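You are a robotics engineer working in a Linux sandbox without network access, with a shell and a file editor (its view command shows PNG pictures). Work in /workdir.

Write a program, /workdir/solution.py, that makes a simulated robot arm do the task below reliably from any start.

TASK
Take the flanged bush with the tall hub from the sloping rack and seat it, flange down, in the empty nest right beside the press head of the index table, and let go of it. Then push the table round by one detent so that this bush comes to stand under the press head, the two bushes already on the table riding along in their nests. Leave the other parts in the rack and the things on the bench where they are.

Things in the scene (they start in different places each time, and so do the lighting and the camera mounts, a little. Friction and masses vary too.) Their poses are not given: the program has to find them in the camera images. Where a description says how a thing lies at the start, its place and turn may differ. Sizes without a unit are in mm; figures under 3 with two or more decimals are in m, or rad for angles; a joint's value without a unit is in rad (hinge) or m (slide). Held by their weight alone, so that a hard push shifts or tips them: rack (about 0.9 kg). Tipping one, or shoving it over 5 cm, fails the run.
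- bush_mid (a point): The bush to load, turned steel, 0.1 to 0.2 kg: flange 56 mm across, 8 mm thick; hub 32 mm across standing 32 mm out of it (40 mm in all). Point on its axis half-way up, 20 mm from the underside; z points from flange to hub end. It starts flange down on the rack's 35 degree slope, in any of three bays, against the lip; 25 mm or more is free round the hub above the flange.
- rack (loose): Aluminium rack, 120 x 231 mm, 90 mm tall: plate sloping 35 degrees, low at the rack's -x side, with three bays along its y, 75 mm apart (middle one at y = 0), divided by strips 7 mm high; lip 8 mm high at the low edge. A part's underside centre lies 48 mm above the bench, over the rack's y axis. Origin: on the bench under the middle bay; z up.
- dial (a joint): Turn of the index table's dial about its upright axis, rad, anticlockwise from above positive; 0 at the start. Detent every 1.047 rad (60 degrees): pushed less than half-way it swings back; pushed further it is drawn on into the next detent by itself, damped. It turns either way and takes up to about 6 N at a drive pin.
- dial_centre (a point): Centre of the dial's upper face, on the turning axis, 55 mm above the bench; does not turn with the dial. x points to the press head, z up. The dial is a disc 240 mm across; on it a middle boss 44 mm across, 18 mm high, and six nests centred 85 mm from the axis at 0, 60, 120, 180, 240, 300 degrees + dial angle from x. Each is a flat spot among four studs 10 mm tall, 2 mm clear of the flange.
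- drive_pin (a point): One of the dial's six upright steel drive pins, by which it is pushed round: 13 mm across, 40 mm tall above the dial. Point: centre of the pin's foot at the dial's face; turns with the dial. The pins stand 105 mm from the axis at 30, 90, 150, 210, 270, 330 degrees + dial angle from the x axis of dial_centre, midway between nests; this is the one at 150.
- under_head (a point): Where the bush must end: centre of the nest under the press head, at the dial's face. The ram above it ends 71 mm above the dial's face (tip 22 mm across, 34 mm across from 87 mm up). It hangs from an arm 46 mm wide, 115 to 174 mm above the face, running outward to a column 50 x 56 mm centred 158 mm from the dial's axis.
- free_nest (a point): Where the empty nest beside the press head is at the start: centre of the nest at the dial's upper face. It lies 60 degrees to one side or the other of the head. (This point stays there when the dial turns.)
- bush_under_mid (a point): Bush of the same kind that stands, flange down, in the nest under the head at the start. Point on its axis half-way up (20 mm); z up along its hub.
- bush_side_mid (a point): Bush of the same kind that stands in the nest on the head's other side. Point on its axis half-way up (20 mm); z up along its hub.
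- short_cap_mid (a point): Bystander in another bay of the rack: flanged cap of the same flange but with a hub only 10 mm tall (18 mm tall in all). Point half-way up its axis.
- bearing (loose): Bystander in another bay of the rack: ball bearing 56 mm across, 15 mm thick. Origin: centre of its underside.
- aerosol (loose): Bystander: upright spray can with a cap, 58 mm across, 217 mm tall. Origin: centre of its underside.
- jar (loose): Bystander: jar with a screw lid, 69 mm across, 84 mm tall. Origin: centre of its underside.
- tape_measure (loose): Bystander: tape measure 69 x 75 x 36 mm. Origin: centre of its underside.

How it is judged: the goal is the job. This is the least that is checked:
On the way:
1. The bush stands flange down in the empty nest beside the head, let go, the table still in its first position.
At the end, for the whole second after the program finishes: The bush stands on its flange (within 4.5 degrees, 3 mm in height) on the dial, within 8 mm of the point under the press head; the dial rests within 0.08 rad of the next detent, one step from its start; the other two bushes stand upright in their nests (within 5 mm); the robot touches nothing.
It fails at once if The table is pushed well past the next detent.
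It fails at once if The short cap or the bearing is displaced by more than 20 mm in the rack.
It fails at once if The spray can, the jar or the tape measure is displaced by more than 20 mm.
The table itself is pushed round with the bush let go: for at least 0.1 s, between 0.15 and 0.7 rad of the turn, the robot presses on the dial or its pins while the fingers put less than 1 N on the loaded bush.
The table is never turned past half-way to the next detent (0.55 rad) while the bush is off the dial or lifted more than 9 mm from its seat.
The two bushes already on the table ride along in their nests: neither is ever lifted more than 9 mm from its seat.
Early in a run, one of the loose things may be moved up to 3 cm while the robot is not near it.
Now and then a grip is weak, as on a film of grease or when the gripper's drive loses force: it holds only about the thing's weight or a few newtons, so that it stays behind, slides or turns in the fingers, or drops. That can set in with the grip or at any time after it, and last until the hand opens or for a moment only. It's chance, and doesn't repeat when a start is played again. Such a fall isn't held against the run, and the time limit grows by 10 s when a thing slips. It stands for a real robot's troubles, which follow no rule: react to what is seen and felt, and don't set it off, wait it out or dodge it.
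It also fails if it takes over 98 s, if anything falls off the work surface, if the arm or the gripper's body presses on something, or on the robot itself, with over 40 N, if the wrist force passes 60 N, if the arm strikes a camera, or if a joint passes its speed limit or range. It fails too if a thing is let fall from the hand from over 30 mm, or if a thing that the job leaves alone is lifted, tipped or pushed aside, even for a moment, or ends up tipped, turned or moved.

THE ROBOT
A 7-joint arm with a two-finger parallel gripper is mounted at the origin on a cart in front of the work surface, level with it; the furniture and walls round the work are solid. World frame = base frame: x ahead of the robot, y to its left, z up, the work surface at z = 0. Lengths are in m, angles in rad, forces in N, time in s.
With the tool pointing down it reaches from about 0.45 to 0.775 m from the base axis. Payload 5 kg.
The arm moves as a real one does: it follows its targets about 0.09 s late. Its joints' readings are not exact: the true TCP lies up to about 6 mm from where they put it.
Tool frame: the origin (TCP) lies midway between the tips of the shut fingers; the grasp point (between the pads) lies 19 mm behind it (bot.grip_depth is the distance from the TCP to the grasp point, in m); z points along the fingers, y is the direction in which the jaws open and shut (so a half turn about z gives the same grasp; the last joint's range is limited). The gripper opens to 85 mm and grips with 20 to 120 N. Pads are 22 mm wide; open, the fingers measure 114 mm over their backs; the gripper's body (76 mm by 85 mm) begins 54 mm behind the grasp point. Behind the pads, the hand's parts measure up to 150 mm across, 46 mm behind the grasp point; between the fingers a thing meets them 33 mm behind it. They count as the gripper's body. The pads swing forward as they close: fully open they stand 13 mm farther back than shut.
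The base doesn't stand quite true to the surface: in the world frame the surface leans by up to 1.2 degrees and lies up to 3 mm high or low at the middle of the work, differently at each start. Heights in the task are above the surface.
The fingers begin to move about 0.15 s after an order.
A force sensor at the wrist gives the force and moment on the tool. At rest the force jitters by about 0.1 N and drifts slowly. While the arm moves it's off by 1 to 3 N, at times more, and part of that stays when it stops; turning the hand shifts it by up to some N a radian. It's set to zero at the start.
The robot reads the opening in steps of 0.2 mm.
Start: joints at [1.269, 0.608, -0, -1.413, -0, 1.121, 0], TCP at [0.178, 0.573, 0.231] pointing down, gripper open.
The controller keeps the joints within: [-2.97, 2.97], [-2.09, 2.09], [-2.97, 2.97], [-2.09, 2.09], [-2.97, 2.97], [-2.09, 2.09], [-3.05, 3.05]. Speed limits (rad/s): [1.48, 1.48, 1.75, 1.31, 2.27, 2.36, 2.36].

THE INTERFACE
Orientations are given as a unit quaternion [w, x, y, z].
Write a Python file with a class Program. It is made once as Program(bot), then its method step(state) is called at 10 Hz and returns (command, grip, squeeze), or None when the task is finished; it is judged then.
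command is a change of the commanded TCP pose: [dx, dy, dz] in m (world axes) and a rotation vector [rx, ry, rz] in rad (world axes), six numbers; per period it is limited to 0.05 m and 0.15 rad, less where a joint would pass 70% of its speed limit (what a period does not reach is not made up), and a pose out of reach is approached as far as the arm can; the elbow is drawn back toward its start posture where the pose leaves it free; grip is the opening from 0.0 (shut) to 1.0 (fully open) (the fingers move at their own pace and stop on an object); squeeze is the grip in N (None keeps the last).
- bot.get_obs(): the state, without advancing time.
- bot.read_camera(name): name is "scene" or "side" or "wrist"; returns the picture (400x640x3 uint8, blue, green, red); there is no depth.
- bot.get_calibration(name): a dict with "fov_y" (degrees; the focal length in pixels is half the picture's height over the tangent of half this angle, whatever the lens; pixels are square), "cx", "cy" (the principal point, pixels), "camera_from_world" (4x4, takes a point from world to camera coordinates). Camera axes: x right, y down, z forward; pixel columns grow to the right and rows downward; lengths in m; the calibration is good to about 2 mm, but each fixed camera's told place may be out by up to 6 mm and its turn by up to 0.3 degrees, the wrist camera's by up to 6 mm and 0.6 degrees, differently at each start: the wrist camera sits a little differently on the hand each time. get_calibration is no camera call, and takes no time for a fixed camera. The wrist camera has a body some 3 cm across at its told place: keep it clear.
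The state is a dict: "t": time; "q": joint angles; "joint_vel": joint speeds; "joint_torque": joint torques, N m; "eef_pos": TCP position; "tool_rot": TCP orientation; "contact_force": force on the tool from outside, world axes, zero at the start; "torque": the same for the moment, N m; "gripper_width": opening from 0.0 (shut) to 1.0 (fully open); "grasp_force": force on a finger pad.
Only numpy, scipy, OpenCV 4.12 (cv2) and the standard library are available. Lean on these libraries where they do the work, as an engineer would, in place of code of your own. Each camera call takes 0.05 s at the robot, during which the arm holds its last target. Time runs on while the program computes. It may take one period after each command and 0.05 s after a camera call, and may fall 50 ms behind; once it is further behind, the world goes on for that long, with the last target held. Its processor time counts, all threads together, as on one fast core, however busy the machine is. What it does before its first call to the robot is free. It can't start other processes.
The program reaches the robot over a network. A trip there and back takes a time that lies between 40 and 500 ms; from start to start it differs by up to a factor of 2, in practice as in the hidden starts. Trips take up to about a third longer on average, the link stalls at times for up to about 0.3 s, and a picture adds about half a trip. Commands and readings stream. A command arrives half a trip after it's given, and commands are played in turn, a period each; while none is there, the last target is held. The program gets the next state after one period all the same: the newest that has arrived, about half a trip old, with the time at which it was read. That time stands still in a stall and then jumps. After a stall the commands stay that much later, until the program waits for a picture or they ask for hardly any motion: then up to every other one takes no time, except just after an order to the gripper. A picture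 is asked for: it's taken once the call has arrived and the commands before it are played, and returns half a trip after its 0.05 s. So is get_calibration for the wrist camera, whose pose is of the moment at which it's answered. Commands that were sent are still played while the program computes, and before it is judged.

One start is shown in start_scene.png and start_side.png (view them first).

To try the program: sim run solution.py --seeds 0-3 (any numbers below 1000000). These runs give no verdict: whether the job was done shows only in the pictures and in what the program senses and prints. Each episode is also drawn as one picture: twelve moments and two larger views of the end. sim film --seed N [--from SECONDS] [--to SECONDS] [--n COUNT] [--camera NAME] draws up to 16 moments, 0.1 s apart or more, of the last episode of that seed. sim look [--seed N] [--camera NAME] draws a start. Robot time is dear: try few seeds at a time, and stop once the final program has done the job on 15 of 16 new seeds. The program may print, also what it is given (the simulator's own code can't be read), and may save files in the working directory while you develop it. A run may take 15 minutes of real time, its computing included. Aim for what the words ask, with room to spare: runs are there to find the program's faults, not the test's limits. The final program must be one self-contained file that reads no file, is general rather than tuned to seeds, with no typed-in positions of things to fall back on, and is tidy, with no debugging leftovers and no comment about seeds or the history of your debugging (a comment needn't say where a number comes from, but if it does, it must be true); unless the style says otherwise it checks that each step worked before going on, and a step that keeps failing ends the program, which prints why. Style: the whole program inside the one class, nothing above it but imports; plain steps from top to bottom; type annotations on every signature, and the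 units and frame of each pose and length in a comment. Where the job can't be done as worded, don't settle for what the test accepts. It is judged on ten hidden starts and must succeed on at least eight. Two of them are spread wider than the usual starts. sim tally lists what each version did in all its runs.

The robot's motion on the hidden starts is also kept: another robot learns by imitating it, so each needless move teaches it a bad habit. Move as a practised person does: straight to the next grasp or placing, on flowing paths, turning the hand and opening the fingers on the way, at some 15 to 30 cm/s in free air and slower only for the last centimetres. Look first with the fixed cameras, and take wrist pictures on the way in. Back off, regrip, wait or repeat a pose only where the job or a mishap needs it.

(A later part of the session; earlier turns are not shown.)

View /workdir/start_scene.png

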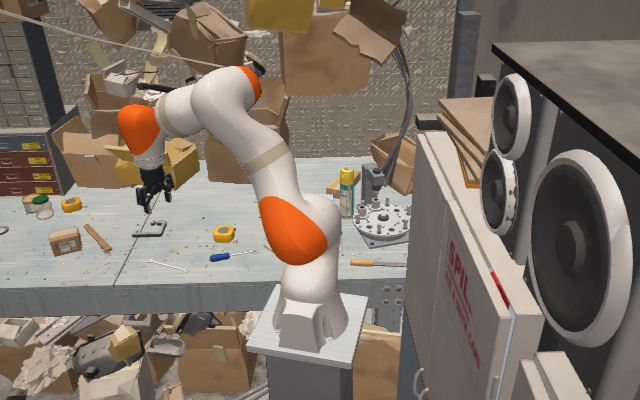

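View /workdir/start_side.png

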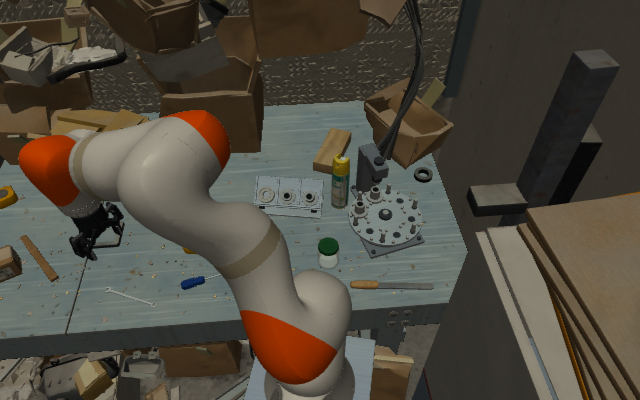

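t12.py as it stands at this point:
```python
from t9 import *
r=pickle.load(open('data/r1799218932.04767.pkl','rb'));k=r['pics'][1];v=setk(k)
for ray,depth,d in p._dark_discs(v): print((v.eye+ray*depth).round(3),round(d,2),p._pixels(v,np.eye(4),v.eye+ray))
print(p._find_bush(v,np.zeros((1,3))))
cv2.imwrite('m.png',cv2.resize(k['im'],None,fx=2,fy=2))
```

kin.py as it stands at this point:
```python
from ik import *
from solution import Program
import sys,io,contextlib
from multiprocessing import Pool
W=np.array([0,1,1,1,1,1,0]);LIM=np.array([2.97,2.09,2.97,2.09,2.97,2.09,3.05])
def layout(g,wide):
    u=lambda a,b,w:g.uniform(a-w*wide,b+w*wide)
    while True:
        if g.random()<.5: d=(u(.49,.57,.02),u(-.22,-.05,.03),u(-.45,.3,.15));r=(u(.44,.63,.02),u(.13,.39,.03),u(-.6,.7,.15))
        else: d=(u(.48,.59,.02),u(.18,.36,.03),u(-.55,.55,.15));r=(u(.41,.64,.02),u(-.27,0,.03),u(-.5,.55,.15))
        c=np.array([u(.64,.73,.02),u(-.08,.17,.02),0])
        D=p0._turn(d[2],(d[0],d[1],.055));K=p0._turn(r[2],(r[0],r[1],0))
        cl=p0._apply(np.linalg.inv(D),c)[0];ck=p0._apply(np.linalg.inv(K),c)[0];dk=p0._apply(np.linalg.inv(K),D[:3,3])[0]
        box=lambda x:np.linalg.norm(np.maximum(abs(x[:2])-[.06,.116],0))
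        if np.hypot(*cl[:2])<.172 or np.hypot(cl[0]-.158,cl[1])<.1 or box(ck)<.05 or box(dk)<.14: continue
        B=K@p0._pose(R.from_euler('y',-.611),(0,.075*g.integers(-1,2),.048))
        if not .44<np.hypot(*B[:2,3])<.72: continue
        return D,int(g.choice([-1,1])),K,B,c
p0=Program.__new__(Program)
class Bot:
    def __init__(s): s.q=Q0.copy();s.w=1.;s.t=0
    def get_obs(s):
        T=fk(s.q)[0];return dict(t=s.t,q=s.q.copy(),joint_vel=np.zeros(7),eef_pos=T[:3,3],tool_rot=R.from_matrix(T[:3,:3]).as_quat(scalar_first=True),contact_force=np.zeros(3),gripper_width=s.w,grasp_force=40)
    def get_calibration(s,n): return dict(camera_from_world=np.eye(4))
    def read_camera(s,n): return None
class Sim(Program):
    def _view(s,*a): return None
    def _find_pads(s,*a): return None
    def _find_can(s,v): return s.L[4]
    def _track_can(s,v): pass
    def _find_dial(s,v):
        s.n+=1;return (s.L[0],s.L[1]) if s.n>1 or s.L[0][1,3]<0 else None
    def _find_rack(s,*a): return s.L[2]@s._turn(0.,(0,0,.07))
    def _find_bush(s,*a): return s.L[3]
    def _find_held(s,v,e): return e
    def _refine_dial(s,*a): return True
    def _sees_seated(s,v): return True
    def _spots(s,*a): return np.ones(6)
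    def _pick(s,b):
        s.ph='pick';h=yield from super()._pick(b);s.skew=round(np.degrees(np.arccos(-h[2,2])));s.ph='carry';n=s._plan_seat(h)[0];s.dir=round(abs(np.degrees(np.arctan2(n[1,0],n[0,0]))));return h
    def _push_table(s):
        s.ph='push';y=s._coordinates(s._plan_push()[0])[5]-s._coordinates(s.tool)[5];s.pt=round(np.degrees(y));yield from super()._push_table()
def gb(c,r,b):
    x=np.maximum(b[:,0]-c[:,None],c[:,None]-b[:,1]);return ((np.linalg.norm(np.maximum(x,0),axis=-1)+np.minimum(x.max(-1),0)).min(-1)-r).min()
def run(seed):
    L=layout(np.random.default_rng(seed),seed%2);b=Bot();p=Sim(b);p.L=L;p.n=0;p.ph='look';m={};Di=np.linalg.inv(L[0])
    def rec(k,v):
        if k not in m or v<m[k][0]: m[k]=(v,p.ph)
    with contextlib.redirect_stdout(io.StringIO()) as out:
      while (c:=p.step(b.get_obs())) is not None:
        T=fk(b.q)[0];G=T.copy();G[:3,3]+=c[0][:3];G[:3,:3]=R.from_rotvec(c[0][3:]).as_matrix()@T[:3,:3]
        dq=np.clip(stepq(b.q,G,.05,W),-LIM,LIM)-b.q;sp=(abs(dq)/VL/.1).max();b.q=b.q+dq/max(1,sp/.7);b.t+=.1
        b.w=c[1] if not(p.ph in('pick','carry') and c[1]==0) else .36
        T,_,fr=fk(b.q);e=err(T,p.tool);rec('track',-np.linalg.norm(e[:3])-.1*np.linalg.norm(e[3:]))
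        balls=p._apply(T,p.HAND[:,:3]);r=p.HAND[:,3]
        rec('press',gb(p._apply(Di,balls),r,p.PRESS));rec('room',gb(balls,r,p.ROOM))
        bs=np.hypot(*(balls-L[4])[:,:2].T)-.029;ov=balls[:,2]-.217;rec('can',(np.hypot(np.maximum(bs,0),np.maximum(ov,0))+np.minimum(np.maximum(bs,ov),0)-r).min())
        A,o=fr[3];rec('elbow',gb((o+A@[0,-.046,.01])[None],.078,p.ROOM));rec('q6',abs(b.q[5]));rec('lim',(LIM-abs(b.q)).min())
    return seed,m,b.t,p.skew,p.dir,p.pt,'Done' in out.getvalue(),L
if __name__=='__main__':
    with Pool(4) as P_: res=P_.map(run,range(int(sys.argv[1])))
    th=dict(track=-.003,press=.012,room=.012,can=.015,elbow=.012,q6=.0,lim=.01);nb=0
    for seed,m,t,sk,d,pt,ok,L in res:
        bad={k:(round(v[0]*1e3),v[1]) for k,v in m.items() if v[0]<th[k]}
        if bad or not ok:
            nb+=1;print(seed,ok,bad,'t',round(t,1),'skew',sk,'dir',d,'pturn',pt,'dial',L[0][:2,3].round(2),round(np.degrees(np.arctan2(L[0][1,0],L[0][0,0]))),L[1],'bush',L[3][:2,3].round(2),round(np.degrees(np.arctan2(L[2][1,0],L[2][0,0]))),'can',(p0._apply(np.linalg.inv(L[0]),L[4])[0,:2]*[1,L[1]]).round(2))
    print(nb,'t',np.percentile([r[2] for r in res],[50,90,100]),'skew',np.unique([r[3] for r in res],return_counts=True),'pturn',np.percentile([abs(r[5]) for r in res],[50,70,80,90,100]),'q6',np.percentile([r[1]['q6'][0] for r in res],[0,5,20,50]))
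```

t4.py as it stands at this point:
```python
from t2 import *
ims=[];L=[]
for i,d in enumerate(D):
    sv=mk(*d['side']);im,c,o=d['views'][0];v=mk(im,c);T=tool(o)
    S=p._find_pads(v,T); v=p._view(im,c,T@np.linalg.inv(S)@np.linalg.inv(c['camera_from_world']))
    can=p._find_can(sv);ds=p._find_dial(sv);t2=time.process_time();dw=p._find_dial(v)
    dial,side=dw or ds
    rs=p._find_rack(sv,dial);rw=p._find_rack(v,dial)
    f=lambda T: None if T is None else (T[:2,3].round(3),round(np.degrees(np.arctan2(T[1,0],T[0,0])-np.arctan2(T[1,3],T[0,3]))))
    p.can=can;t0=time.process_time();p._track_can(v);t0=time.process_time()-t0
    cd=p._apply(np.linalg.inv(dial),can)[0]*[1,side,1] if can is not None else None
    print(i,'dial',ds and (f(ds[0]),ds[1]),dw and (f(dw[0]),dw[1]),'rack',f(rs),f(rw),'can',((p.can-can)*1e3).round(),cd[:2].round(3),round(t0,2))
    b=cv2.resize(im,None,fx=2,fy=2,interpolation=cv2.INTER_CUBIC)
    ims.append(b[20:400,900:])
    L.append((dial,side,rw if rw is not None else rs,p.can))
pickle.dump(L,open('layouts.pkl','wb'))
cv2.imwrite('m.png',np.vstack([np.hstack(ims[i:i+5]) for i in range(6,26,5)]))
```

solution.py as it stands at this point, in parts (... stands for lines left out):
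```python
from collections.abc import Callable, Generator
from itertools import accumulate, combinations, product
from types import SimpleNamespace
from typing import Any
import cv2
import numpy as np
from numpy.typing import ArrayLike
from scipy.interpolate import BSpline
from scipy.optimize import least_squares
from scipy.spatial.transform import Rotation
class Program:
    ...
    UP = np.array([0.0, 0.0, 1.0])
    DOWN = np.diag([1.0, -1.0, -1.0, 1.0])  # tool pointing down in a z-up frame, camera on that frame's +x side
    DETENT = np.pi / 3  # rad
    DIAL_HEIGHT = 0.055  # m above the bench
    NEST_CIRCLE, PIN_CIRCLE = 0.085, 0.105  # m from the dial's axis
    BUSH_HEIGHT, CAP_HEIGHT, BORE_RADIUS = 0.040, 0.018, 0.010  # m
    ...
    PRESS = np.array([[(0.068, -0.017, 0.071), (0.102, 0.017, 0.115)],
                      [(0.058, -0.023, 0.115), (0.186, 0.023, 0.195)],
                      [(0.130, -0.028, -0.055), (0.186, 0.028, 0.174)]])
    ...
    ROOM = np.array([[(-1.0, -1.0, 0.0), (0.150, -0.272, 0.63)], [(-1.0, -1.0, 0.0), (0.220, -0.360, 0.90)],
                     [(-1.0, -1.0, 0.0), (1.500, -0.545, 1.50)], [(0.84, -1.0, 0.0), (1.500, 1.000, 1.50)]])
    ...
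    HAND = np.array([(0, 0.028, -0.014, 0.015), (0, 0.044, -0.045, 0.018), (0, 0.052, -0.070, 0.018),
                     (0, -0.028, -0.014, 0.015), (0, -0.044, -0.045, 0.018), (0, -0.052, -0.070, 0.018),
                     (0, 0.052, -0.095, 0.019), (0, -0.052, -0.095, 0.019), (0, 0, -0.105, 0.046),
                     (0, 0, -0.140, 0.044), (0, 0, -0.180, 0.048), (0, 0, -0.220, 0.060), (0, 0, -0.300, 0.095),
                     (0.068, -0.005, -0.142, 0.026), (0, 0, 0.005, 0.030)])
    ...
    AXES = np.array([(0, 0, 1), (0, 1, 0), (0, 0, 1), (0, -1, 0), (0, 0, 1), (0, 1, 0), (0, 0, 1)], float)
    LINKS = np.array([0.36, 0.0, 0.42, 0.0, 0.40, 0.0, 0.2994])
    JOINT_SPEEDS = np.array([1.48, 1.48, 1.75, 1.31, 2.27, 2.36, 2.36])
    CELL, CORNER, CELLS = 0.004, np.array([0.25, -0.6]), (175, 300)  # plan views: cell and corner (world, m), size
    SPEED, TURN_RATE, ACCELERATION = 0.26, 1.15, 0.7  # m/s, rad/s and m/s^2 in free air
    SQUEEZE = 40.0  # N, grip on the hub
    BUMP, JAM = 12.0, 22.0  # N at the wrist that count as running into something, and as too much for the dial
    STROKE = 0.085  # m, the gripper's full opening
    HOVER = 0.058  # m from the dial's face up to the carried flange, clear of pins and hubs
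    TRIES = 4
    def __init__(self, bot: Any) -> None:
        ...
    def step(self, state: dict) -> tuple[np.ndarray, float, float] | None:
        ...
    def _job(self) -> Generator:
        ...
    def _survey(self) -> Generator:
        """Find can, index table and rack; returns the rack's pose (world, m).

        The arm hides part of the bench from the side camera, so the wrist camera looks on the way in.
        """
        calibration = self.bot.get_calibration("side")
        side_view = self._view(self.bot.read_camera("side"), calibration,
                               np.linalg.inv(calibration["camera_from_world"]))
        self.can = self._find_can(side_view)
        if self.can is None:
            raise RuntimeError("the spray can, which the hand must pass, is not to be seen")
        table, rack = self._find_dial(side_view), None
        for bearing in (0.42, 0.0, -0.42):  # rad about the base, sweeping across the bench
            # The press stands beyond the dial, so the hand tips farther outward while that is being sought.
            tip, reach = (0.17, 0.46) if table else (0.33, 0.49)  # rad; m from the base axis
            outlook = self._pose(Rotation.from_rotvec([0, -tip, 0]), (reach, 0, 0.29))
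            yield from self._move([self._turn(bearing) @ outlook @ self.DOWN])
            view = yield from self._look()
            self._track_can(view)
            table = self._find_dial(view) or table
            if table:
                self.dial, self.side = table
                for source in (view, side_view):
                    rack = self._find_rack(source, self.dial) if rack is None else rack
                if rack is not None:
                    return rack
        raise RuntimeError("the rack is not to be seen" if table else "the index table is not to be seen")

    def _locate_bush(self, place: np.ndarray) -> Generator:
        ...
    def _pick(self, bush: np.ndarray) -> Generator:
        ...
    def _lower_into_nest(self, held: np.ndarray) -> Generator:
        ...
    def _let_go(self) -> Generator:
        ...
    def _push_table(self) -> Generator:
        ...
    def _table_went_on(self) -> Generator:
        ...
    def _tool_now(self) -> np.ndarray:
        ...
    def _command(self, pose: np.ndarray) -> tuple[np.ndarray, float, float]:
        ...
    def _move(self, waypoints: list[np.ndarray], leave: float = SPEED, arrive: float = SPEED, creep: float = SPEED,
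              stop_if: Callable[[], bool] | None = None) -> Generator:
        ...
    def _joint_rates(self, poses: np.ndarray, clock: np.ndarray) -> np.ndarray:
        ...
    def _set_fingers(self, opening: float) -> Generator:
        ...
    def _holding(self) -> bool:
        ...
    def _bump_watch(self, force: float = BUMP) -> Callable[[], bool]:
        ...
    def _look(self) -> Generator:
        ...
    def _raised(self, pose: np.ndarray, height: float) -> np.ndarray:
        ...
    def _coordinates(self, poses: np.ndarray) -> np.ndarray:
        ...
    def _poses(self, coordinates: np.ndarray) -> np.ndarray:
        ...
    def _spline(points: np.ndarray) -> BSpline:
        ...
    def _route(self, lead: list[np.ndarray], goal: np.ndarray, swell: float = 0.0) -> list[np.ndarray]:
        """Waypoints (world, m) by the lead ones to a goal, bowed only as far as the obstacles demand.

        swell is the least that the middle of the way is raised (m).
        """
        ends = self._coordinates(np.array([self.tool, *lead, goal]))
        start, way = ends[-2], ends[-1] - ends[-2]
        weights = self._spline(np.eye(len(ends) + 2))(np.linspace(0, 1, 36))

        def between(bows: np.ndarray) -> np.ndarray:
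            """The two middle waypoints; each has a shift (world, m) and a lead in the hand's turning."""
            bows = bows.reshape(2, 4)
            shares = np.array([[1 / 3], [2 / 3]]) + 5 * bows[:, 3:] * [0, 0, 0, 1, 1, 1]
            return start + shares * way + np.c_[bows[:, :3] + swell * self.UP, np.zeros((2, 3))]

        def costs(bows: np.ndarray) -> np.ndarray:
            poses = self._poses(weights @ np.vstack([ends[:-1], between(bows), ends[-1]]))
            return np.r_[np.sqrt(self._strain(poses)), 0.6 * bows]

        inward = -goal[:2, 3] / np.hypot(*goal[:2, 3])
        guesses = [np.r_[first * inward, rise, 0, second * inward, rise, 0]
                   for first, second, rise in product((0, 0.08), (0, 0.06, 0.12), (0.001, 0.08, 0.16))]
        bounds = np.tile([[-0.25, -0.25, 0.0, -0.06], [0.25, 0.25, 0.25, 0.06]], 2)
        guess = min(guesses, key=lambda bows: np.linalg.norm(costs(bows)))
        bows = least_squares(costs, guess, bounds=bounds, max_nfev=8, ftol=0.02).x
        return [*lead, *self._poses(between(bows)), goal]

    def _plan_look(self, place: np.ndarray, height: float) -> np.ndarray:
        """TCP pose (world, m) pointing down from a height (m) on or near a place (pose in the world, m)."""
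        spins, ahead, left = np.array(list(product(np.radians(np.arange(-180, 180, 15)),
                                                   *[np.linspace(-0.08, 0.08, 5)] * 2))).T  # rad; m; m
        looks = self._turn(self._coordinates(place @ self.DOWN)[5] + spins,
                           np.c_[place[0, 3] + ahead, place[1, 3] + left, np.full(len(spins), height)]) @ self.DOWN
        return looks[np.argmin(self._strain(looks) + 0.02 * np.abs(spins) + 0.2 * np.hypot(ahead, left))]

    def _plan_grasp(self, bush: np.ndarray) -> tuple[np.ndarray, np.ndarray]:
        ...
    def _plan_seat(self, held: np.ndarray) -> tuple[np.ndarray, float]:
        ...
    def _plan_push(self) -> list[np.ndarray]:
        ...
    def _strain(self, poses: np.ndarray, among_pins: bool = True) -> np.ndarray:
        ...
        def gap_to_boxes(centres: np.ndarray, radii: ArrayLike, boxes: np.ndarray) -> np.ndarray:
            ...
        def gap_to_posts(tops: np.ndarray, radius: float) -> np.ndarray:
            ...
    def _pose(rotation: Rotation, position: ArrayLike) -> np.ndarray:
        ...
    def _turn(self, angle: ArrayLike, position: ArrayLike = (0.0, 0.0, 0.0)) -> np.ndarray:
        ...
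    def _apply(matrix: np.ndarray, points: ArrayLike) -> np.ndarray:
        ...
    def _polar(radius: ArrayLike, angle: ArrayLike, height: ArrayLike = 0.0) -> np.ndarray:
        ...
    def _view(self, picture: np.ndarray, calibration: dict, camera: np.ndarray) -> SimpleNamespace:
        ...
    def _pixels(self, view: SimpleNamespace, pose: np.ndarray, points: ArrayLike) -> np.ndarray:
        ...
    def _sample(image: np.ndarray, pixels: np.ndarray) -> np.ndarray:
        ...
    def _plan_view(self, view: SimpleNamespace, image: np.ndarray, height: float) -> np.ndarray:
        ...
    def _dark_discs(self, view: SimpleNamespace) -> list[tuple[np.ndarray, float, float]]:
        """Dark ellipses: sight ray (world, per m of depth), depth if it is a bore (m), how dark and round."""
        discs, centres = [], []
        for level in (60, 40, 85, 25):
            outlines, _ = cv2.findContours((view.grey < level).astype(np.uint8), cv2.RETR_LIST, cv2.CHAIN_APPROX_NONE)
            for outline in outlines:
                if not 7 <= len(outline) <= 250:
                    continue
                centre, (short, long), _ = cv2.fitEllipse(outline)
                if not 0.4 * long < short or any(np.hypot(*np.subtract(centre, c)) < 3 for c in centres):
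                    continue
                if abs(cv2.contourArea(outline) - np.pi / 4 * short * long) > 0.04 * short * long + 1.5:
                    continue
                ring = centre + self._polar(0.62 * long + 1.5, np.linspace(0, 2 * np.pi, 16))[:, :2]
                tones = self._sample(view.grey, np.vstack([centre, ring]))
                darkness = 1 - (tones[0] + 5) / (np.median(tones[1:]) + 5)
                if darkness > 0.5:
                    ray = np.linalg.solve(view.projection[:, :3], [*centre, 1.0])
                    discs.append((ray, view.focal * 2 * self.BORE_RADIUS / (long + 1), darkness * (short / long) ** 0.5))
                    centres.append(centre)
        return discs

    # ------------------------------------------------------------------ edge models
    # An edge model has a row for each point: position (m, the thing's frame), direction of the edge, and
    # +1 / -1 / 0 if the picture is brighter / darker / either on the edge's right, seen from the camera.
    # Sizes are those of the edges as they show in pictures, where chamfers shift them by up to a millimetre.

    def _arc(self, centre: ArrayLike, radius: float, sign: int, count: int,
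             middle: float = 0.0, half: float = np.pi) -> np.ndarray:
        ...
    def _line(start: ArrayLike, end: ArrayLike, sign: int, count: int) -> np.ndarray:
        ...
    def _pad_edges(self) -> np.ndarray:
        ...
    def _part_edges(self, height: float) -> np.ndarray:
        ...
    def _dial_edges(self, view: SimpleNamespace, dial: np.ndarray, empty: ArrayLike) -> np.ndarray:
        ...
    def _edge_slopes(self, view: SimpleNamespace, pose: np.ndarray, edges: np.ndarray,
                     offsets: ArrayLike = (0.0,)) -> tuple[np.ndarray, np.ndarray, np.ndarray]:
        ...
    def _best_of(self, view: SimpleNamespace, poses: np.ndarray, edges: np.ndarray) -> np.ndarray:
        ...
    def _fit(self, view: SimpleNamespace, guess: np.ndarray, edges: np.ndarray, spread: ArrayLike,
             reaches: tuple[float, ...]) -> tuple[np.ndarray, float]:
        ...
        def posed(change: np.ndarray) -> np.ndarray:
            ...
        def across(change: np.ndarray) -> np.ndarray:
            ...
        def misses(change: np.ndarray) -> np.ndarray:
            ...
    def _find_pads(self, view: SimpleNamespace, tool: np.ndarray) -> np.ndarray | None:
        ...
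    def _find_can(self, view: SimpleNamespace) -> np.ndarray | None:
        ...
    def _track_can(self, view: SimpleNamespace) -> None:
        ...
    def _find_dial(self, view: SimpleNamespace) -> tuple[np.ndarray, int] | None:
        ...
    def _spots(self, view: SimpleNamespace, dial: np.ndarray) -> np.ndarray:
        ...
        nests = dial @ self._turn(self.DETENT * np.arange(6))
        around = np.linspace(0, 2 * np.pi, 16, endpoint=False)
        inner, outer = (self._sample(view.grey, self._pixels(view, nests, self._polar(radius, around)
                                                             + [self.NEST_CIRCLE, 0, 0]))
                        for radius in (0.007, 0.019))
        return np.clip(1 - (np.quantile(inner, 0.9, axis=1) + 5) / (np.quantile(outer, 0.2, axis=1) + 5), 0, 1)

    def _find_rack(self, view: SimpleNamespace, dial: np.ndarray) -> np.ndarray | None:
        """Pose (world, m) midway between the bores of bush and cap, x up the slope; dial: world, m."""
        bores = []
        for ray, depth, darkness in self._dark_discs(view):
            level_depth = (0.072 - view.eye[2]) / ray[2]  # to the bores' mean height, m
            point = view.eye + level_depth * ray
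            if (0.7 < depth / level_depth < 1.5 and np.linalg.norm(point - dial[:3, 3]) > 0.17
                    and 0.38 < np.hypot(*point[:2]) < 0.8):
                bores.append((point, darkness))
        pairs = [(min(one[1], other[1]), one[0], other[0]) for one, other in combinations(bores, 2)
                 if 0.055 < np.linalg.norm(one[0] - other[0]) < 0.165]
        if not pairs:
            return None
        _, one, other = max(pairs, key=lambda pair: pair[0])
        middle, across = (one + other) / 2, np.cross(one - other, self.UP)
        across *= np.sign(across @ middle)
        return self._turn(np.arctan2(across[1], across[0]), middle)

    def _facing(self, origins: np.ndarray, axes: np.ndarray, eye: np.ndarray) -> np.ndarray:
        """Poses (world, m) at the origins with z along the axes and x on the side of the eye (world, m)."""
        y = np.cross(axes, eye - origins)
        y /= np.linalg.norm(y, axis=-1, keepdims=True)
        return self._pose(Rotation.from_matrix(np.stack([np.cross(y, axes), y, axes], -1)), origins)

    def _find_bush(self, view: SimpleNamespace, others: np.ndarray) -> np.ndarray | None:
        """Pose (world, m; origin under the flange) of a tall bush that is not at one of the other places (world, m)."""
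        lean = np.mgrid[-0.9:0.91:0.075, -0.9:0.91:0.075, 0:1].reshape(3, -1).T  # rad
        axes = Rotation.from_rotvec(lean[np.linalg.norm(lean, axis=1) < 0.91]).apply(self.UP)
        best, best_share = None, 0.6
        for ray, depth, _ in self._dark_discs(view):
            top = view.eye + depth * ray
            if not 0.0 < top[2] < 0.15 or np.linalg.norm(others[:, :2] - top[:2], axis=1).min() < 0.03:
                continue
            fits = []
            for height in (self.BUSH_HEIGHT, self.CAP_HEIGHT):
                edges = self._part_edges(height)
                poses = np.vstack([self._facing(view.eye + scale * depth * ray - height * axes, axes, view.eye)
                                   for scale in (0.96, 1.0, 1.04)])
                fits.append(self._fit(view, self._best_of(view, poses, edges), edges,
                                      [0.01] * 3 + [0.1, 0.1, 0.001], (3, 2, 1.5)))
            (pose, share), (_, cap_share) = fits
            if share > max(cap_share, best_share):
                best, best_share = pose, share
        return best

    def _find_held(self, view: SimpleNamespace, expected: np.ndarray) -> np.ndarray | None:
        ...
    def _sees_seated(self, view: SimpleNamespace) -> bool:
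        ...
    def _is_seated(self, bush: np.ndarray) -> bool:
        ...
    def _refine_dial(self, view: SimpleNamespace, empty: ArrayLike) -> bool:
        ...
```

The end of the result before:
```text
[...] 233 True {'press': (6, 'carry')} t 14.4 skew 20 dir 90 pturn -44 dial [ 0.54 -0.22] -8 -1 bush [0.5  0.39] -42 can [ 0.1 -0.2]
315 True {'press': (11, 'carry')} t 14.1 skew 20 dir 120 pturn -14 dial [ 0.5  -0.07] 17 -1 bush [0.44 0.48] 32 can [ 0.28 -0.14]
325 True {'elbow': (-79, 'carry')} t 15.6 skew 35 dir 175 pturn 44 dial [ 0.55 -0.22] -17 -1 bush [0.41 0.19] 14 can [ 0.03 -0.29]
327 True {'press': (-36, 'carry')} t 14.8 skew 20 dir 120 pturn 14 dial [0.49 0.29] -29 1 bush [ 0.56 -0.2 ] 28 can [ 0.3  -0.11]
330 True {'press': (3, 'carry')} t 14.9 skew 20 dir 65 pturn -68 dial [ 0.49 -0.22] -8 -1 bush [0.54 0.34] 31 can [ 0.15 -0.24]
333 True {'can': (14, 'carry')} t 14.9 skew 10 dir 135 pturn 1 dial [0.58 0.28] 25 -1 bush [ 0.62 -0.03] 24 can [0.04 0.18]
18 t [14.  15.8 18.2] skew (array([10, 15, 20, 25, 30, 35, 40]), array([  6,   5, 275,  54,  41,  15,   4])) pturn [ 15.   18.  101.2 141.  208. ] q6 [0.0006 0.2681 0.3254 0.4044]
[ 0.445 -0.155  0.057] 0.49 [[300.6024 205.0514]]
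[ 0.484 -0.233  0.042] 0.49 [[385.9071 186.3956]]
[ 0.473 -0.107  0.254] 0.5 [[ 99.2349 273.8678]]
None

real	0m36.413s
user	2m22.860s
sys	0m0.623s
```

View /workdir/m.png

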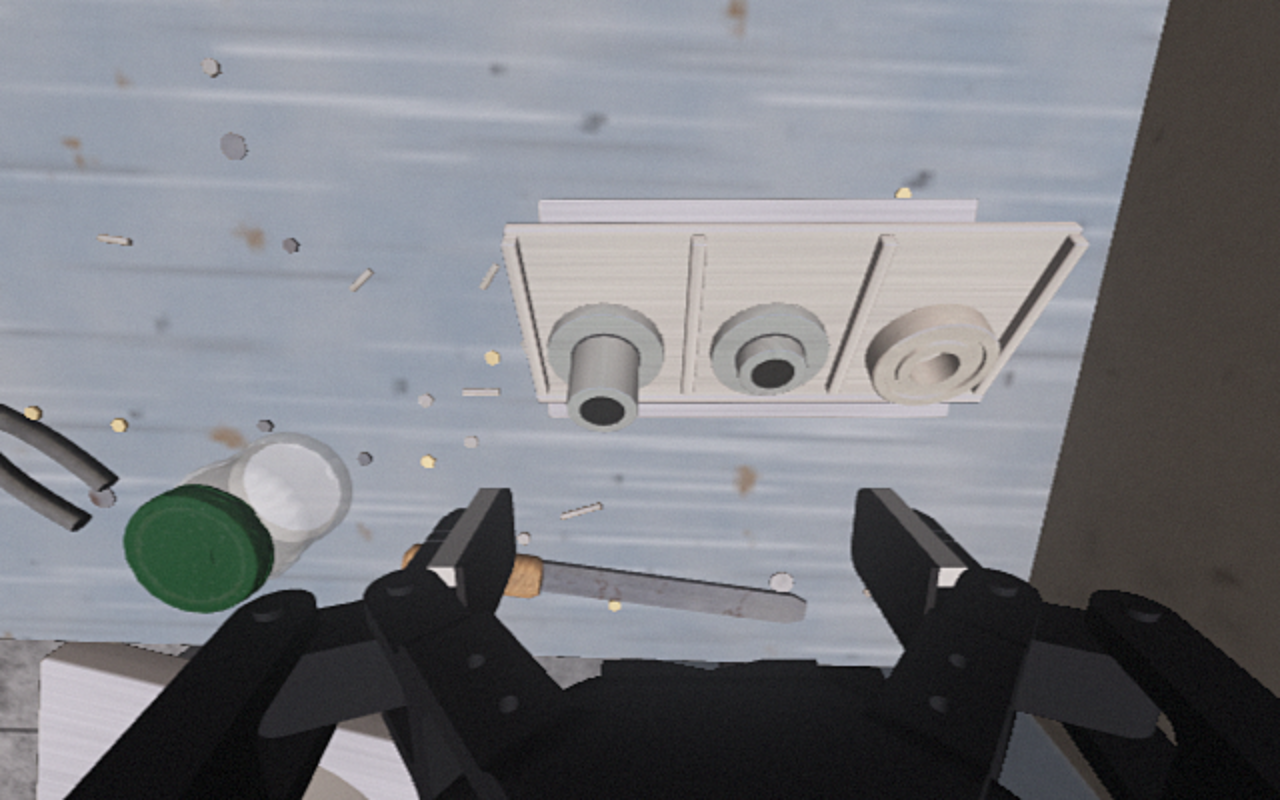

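```bash
cd /workdir; python3 - <<'E'
s=open('solution.py').read()
def sub(a,b,new):
    global s
    i=s.index(a);j=s.index(b,i) if b else len(s)
    s=s[:i]+new+s[j:]
def rep(a,b):
    global s
    assert s.count(a)==1,a
    s=s.replace(a,b)
sub("        discs, centres = [], []","    # ------------------------------------------------------------------ edge models",'''        found = []
        for level in (25, 40, 55, 70, 90, 110):
            outlines, _ = cv2.findContours((view.grey < level).astype(np.uint8), cv2.RETR_LIST, cv2.CHAIN_APPROX_NONE)
            for outline in (outline for outline in outlines if 7 <= len(outline) <= 250):
                centre, (short, long), _ = cv2.fitEllipse(outline)
                misfit = abs(cv2.contourArea(outline) - np.pi / 4 * short * long)  # square pixels
                if not (short > 0.35 * long and misfit < 0.04 * short * long + 1.5):
                    continue
                ring = centre + self._polar(0.62 * long + 1.5, np.linspace(0, 2 * np.pi, 16))[:, :2]
                tones = self._sample(view.grey, np.vstack([centre, ring])) + 5
                inside, outside = tones[0], np.median(tones[1:])
                if inside < 0.5 * outside:
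                    ray = np.linalg.solve(view.projection[:, :3], [*centre, 1.0])
                    disc = ray, view.focal * 2 * self.BORE_RADIUS / (long + 1), (1 - inside / outside) * short / long
                    found.append((abs(level + 5 - (inside + outside) / 2), disc))
        discs = []
        for _, disc in sorted(found, key=lambda item: item[0]):  # the outline at half contrast has the true size
            if all(view.focal * np.linalg.norm(disc[0] - other[0]) > 3 for other in discs):
                discs.append(disc)
        return discs

''')
rep("(0.96, 1.0, 1.04)","(0.94, 0.98, 1.02, 1.06)")
open('solution.py','w').write(s)
E
python3 t12.py; python3 t4.py | sed 's/can.*//; s/array//g; s/.*rack/rack/' | paste - -
cat > t13.py <<'E'
from kin import *
import solution,time
ls=solution.least_squares
def spy(f,x,**k):
    t=time.process_time();r=ls(f,x,**k);print('   ',x.round(2),round(float(np.sum(f(x)**2))/2,3),'->',r.x.round(2),round(r.cost,3),r.nfev,r.status,round(time.process_time()-t,2),file=sys.stderr)
    if r.cost>.02: print((r.fun[:-8]*100).round(),file=sys.stderr)
    return r
solution.least_squares=spy
for s in (327,39,72,130,25,325): print(s,run(s)[1]['press'],flush=True)
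E
python3 t13.py
```

```text
[ 0.453 -0.155  0.082] 0.4 [[300.7096 205.0858]]
[ 0.489 -0.224  0.073] 0.4 [[385.9588 186.4961]]
[ 0.474 -0.108  0.255] 0.45 [[ 99.181  273.9613]]
[[ 0.8199 -0.1844 -0.542   0.4755]
 [ 0.114   0.9803 -0.161  -0.1482]
 [ 0.5611  0.0702  0.8248  0.0532]
 [ 0.      0.      0.      1.    ]]
rack (([0.572, 0.001]), -8) (([0.571, 0.003]), -16) 	rack (([0.625, 0.169]), -6) (([0.633, 0.163]), 0) 
rack (([ 0.49 , -0.267]), 15) None 	rack None (([0.511, 0.388]), -20) 
rack (([ 0.614, -0.183]), 23) None 	rack (([0.58 , 0.132]), -17) (([0.583, 0.13 ]), -13) 
rack (([0.591, 0.36 ]), -15) (([0.581, 0.353]), -10) 	rack (([0.561, 0.328]), -43) (([0.565, 0.331]), -38) 
rack (([ 0.484, -0.11 ]), 2) None 	rack (([ 0.466, -0.181]), 37) None 
rack None (([0.503, 0.325]), -68) 	rack None (([0.466, 0.275]), 15) 
rack (([ 0.44 , -0.084]), -2) None 	rack (([ 0.639, -0.099]), -18) (([ 0.612, -0.102]), -44) 
rack (([ 0.52 , -0.235]), 10) None 	rack (([0.618, 0.286]), -42) (([0.624, 0.28 ]), -36) 
rack (([ 0.567, -0.117]), 44) (([ 0.552, -0.124]), 62) 	rack None (([0.51 , 0.358]), -40) 
rack (([ 0.575, -0.115]), 13) (([ 0.572, -0.075]), 10) 	rack (([ 0.49 , -0.103]), -4) None 
rack (([ 0.409, -0.154]), 21) None 	rack (([0.434, 0.099]), -76) None 
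rack (([0.466, 0.153]), -79) (([0.488, 0.237]), -10) 	rack (([ 0.624, -0.054]), 29) (([ 0.618, -0.014]), 26) 
rack (([ 0.406, -0.266]), 15) None 	rack None (([0.442, 0.257]), 3) 
327 (np.float64(-0.03576222341038017), 'carry')
39 (np.float64(-0.014683623142905201), 'carry')
72 (np.float64(-0.003579089430645107), 'carry')
130 (np.float64(-0.000857747277421942), 'carry')
25 (np.float64(0.0027192021332615723), 'carry')
325 (np.float64(0.022269730937233567), 'carry')
    [-0.  0.  0.  0. -0.  0.  0.  0.] 0.0 -> [-0.  0.  0.  0. -0.  0.  0.  0.] 0.0 4 1 0.03
    [-0.07 -0.04  0.08  0.   -0.1  -0.06  0.08  0.  ] 0.288 -> [-0.07 -0.04  0.08 -0.   -0.1  -0.06  0.08 -0.  ] 0.288 6 2 0.02
[ 0.  0.  0.  0.  0.  0.  0.  0.  0.  0.  0.  0.  0.  0.  0.  0.  0.  0.  0.  0.  0.  0.  0.  0.  0.  0.  0.  0.  0.  0.  0. 13. 43. 49. 34.  0.]
    [-0. -0.  0.  0. -0. -0.  0.  0.] 0.0 -> [-0. -0.  0.  0. -0. -0.  0.  0.] 0.0 4 1 0.03
    [-0.  0.  0.  0. -0.  0.  0.  0.] 0.0 -> [-0.  0.  0.  0. -0.  0.  0.  0.] 0.0 4 1 0.03
    [-0.06 -0.05  0.16  0.   -0.1  -0.07  0.16  0.  ] 0.242 -> [-0.06 -0.05  0.16  0.   -0.17 -0.05  0.16 -0.  ] 0.116 8 0 0.04
[ 0.  0.  0.  0.  0.  0.  0.  0.  0.  0.  0.  0.  0.  0.  0.  0.  0.  0.  0.  1.  2.  0.  0.  0.  0.  0.  0.  0.  0.  0.  0.  0. 13. 34. 26.  0.]
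    [-0. -0.  0.  0. -0. -0.  0.  0.] 0.0 -> [-0. -0.  0.  0. -0. -0.  0.  0.] 0.0 4 1 0.03
    [-0.  0.  0.  0. -0.  0.  0.  0.] 0.0 -> [-0.  0.  0.  0. -0.  0.  0.  0.] 0.0 4 1 0.03
    [-0.07 -0.04  0.16  0.   -0.11 -0.05  0.16  0.  ] 0.27 -> [-0.08 -0.03  0.16 -0.   -0.17  0.05  0.18  0.  ] 0.098 8 0 0.06
[ 0.  0.  0.  0.  0.  0.  0.  0.  0.  0.  0.  0.  0.  0.  0.  0.  0.  0.  0.  0.  0.  0.  0.  0.  0.  0.  0.  0.  0.  0.  0.  9. 20. 26. 22.  0.]
    [-0. -0.  0.  0. -0. -0.  0.  0.] 0.0 -> [-0. -0.  0.  0. -0. -0.  0.  0.] 0.0 4 1 0.03
    [-0. -0.  0.  0. -0. -0.  0.  0.] 0.0 -> [-0. -0.  0.  0. -0. -0.  0.  0.] 0.0 4 1 0.03
    [-0.07  0.03  0.    0.   -0.11  0.05  0.    0.  ] 0.08 -> [-0.06  0.03  0.    0.   -0.12  0.04  0.01  0.  ] 0.057 8 0 0.04
[ 0.  0.  0.  0.  0.  0.  0.  0.  0.  0.  0.  0.  0.  0.  0.  0.  0.  0.  0.  0.  0.  0.  0.  0.  0.  0.  3.  2.  0.  0.  0.  3. 16. 26. 11.  0.]
    [-0.  0.  0.  0. -0.  0.  0.  0.] 0.0 -> [-0.  0.  0.  0. -0.  0.  0.  0.] 0.0 2 2 0.02
    [-0. -0.  0.  0. -0. -0.  0.  0.] 0.0 -> [-0. -0.  0.  0. -0. -0.  0.  0.] 0.0 4 1 0.03
    [-0.07  0.04  0.16  0.   -0.1   0.06  0.16  0.  ] 0.132 -> [-0.05  0.01  0.07 -0.02 -0.17 -0.02  0.21 -0.04] 0.081 8 0 0.06
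[ 0.  0.  0.  0.  0.  0.  0.  0.  0.  0.  0.  0.  0.  0.  0.  0.  0.  0.  0.  0.  0.  0.  0.  0.  0.  0.  0.  0.  0.  0.  0.  0.  0. 17. 32.  5.]
    [-0.    0.    0.16  0.   -0.11  0.06  0.16  0.  ] 0.161 -> [ 0.05 -0.04  0.1   0.06 -0.1   0.11  0.11  0.06] 0.078 8 0 0.04
[ 4.  6.  8. 11. 14. 16. 16. 15. 12.  7.  3.  3.  2.  0.  0.  0.  0.  0.  0.  0.  0.  0.  0.  0.  0.  0.  0.  0.  0.  0.  0.  0.  0.  0.  0.  0.]
    [-0. -0.  0.  0. -0. -0.  0.  0.] 0.0 -> [-0. -0.  0.  0. -0. -0.  0.  0.] 0.0 4 1 0.03
    [-0.    0.    0.16  0.   -0.05  0.03  0.16  0.  ] 0.027 -> [ 0.02 -0.01  0.09 -0.01 -0.09 -0.05  0.13 -0.02] 0.015 8 0 0.05
    [-0.    0.    0.08  0.   -0.    0.    0.08  0.  ] 0.02 -> [ 0.01 -0.07  0.07  0.06  0.   -0.    0.01  0.01] 0.013 6 2 0.05
```

```bash
cd /workdir; python3 - <<'E'
s=open('solution.py').read()
def sub(a,b,new):
    global s
    i=s.index(a);j=s.index(b,i) if b else len(s)
    s=s[:i]+new+s[j:]
def rep(a,b):
    global s
    assert s.count(a)==1,a
    s=s.replace(a,b)
sub("        weights = self._spline(np.eye","    def _plan_look",'''        weights = self._spline(np.eye(len(ends) + 3))(np.linspace(0, 1, 48))

        def between(bows: np.ndarray) -> np.ndarray:
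            """The three middle waypoints; each has a shift (world, m) and a lead in the hand's turning."""
            bows = bows.reshape(3, 4)
            shares = np.array([[0.25], [0.55], [0.85]]) + 5 * bows[:, 3:] * [0, 0, 0, 1, 1, 1]
            return start + shares * way + np.c_[bows[:, :2], np.abs(bows[:, 2]) + swell, np.zeros((3, 3))]

        def costs(bows: np.ndarray) -> np.ndarray:
            poses = self._poses(weights @ np.vstack([ends[:-1], between(bows), ends[-1]]))
            return np.r_[np.sqrt(self._strain(poses)), 0.5 * bows]

        inward = -goal[:2, 3] / np.hypot(*goal[:2, 3])
        guesses = [np.r_[bow / 2 * inward, rise / 2, 0, bow * inward, rise, 0, bow * inward + hook * way[:2], rise, 0]
                   for bow, hook, rise in product((0, 0.05, 0.10), (0, 0.15), (0, 0.08, 0.16))]
        guess = min(guesses, key=lambda bows: np.linalg.norm(costs(bows)))
        bows = least_squares(costs, guess, max_nfev=8, ftol=0.01).x if guess.any() else guess
        return [*lead, *self._poses(between(bows)), goal]

''')
sub("                for source in (view, side_view):","        raise RuntimeError(\"the rack is not",'''                racks = self._find_racks(view) + self._find_racks(side_view)
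                if racks:
                    return max(racks, key=lambda rack: rack[0])[1]
''')
rep("table, rack = self._find_dial(side_view), None","table = self._find_dial(side_view)")
sub("    def _find_rack(","    def _facing",'''    def _find_racks(self, view: SimpleNamespace) -> list[tuple[float, np.ndarray]]:
        """Pairs of bores like those of bush and cap: a score, and the pose (world, m) between them, x up the slope."""
        bores = []
        for ray, depth, score in self._dark_discs(view):
            level_depth = (0.072 - view.eye[2]) / ray[2]  # to the bores' mean height, m
            point = view.eye + level_depth * ray  # world, m
            if (0.7 < depth / level_depth < 1.5 and np.linalg.norm(point - self.dial[:3, 3]) > 0.17
                    and 0.38 < np.hypot(*point[:2]) < 0.8):
                bores.append((score, point))
        racks = []
        for (score, one), (other_score, other) in combinations(bores, 2):
            if 0.055 < np.linalg.norm(one - other) < 0.165:
                middle, uphill = (one + other) / 2, np.cross(one - other, self.UP)
                uphill *= np.sign(uphill @ middle)
                racks.append((min(score, other_score), self._turn(np.arctan2(uphill[1], uphill[0]), middle)))
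        return racks

''')
open('solution.py','w').write(s)
k=open('kin.py').read().replace("def _find_rack(s,*a): return s.L[2]@s._turn(0.,(0,0,.07))","def _find_racks(s,*a): return [(1,s.L[2]@s._turn(0.,(0,0,.07)))]")
open('kin.py','w').write(k)
k=open('t4.py').read().replace("rs=p._find_rack(sv,dial);rw=p._find_rack(v,dial)","p.dial=dial;a,b=[max(p._find_racks(x),key=lambda r:r[0],default=(0,None)) for x in (sv,v)];rs,rw=a[1],b[1];print('%.2f %.2f'%(a[0],b[0]),end=' ')")
open('t4.py','w').write(k)
E
python3 t4.py | sed 's/can.*//; s/array//g; s/dial.*rack//' | paste - -; time OMP_NUM_THREADS=1 python3 kin.py 600
```

```text
0.62 0.31 0  (([0.572, 0.001]), -8) (([0.571, 0.003]), -16) 	0.58 0.47 1  (([0.625, 0.169]), -6) (([0.633, 0.163]), 0) 
0.80 0.00 2  (([ 0.49 , -0.267]), 15) None 	0.00 0.61 3  None (([0.511, 0.388]), -20) 
0.66 0.00 4  (([ 0.614, -0.183]), 23) None 	0.65 0.43 5  (([0.58 , 0.132]), -17) (([0.583, 0.13 ]), -13) 
0.72 0.72 6  (([0.591, 0.36 ]), -15) (([0.581, 0.353]), -10) 	0.55 0.64 7  (([0.561, 0.328]), -43) (([0.565, 0.331]), -38) 
0.54 0.00 8  (([ 0.484, -0.11 ]), 2) None 	0.63 0.00 9  (([ 0.466, -0.181]), 37) None 
0.00 0.58 10  None (([0.503, 0.325]), -68) 	0.00 0.68 11  None (([0.466, 0.275]), 15) 
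0.81 0.00 12  (([ 0.44 , -0.084]), -2) None 	0.61 0.33 13  (([ 0.639, -0.099]), -18) (([ 0.612, -0.102]), -44) 
0.79 0.00 14  (([ 0.52 , -0.235]), 10) None 	0.65 0.59 15  (([0.618, 0.286]), -42) (([0.624, 0.28 ]), -36) 
0.67 0.29 16  (([ 0.567, -0.117]), 44) (([ 0.552, -0.124]), 62) 	0.00 0.64 17  None (([0.51 , 0.358]), -40) 
0.67 0.48 18  (([ 0.575, -0.115]), 13) (([ 0.572, -0.075]), 10) 	0.70 0.00 19  (([ 0.49 , -0.103]), -4) None 
0.81 0.00 20  (([ 0.409, -0.154]), 21) None 	0.29 0.00 21  (([0.434, 0.099]), -76) None 
0.31 0.67 22  (([0.466, 0.153]), -79) (([0.488, 0.237]), -10) 	0.60 0.51 23  (([ 0.624, -0.054]), 29) (([ 0.618, -0.014]), 26) 
0.74 0.00 24  (([ 0.406, -0.266]), 15) None 	0.00 0.67 25  None (([0.442, 0.257]), 3) 
25 True {'press': (8, 'carry')} t 14.0 skew 30 dir 55 pturn -76 dial [ 0.47 -0.2 ] -12 -1 bush [0.48 0.11] 48 can [ 0.22 -0.19]
207 True {'track': (-12, 'carry')} t 17.9 skew 40 dir 175 pturn -154 dial [0.53 0.29] 8 -1 bush [ 0.54 -0.28] -11 can [0.06 0.19]
325 True {'elbow': (-79, 'carry')} t 16.1 skew 35 dir 175 pturn 44 dial [ 0.55 -0.22] -17 -1 bush [0.41 0.19] 14 can [ 0.03 -0.29]
333 True {'can': (14, 'carry')} t 15.1 skew 10 dir 135 pturn 1 dial [0.58 0.28] 25 -1 bush [ 0.62 -0.03] 24 can [0.04 0.18]
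481 True {'track': (-8, 'carry')} t 15.9 skew 40 dir 175 pturn 34 dial [0.56 0.22] 26 -1 bush [ 0.49 -0.28] -19 can [0.05 0.18]
551 True {'press': (11, 'carry')} t 14.2 skew 20 dir 75 pturn -59 dial [ 0.52 -0.24] -8 -1 bush [0.44 0.31] 24 can [ 0.14 -0.2 ]
6 t [14.05 15.9  18.2 ] skew (array([10, 15, 20, 25, 30, 35, 40]), array([  7,   9, 414,  84,  58,  23,   5])) pturn [ 15.   21.9 115.2 141.  208. ] q6 [0.0006 0.2673 0.3237 0.3988]

real	0m54.267s
user	3m29.418s
sys	0m0.857s
```

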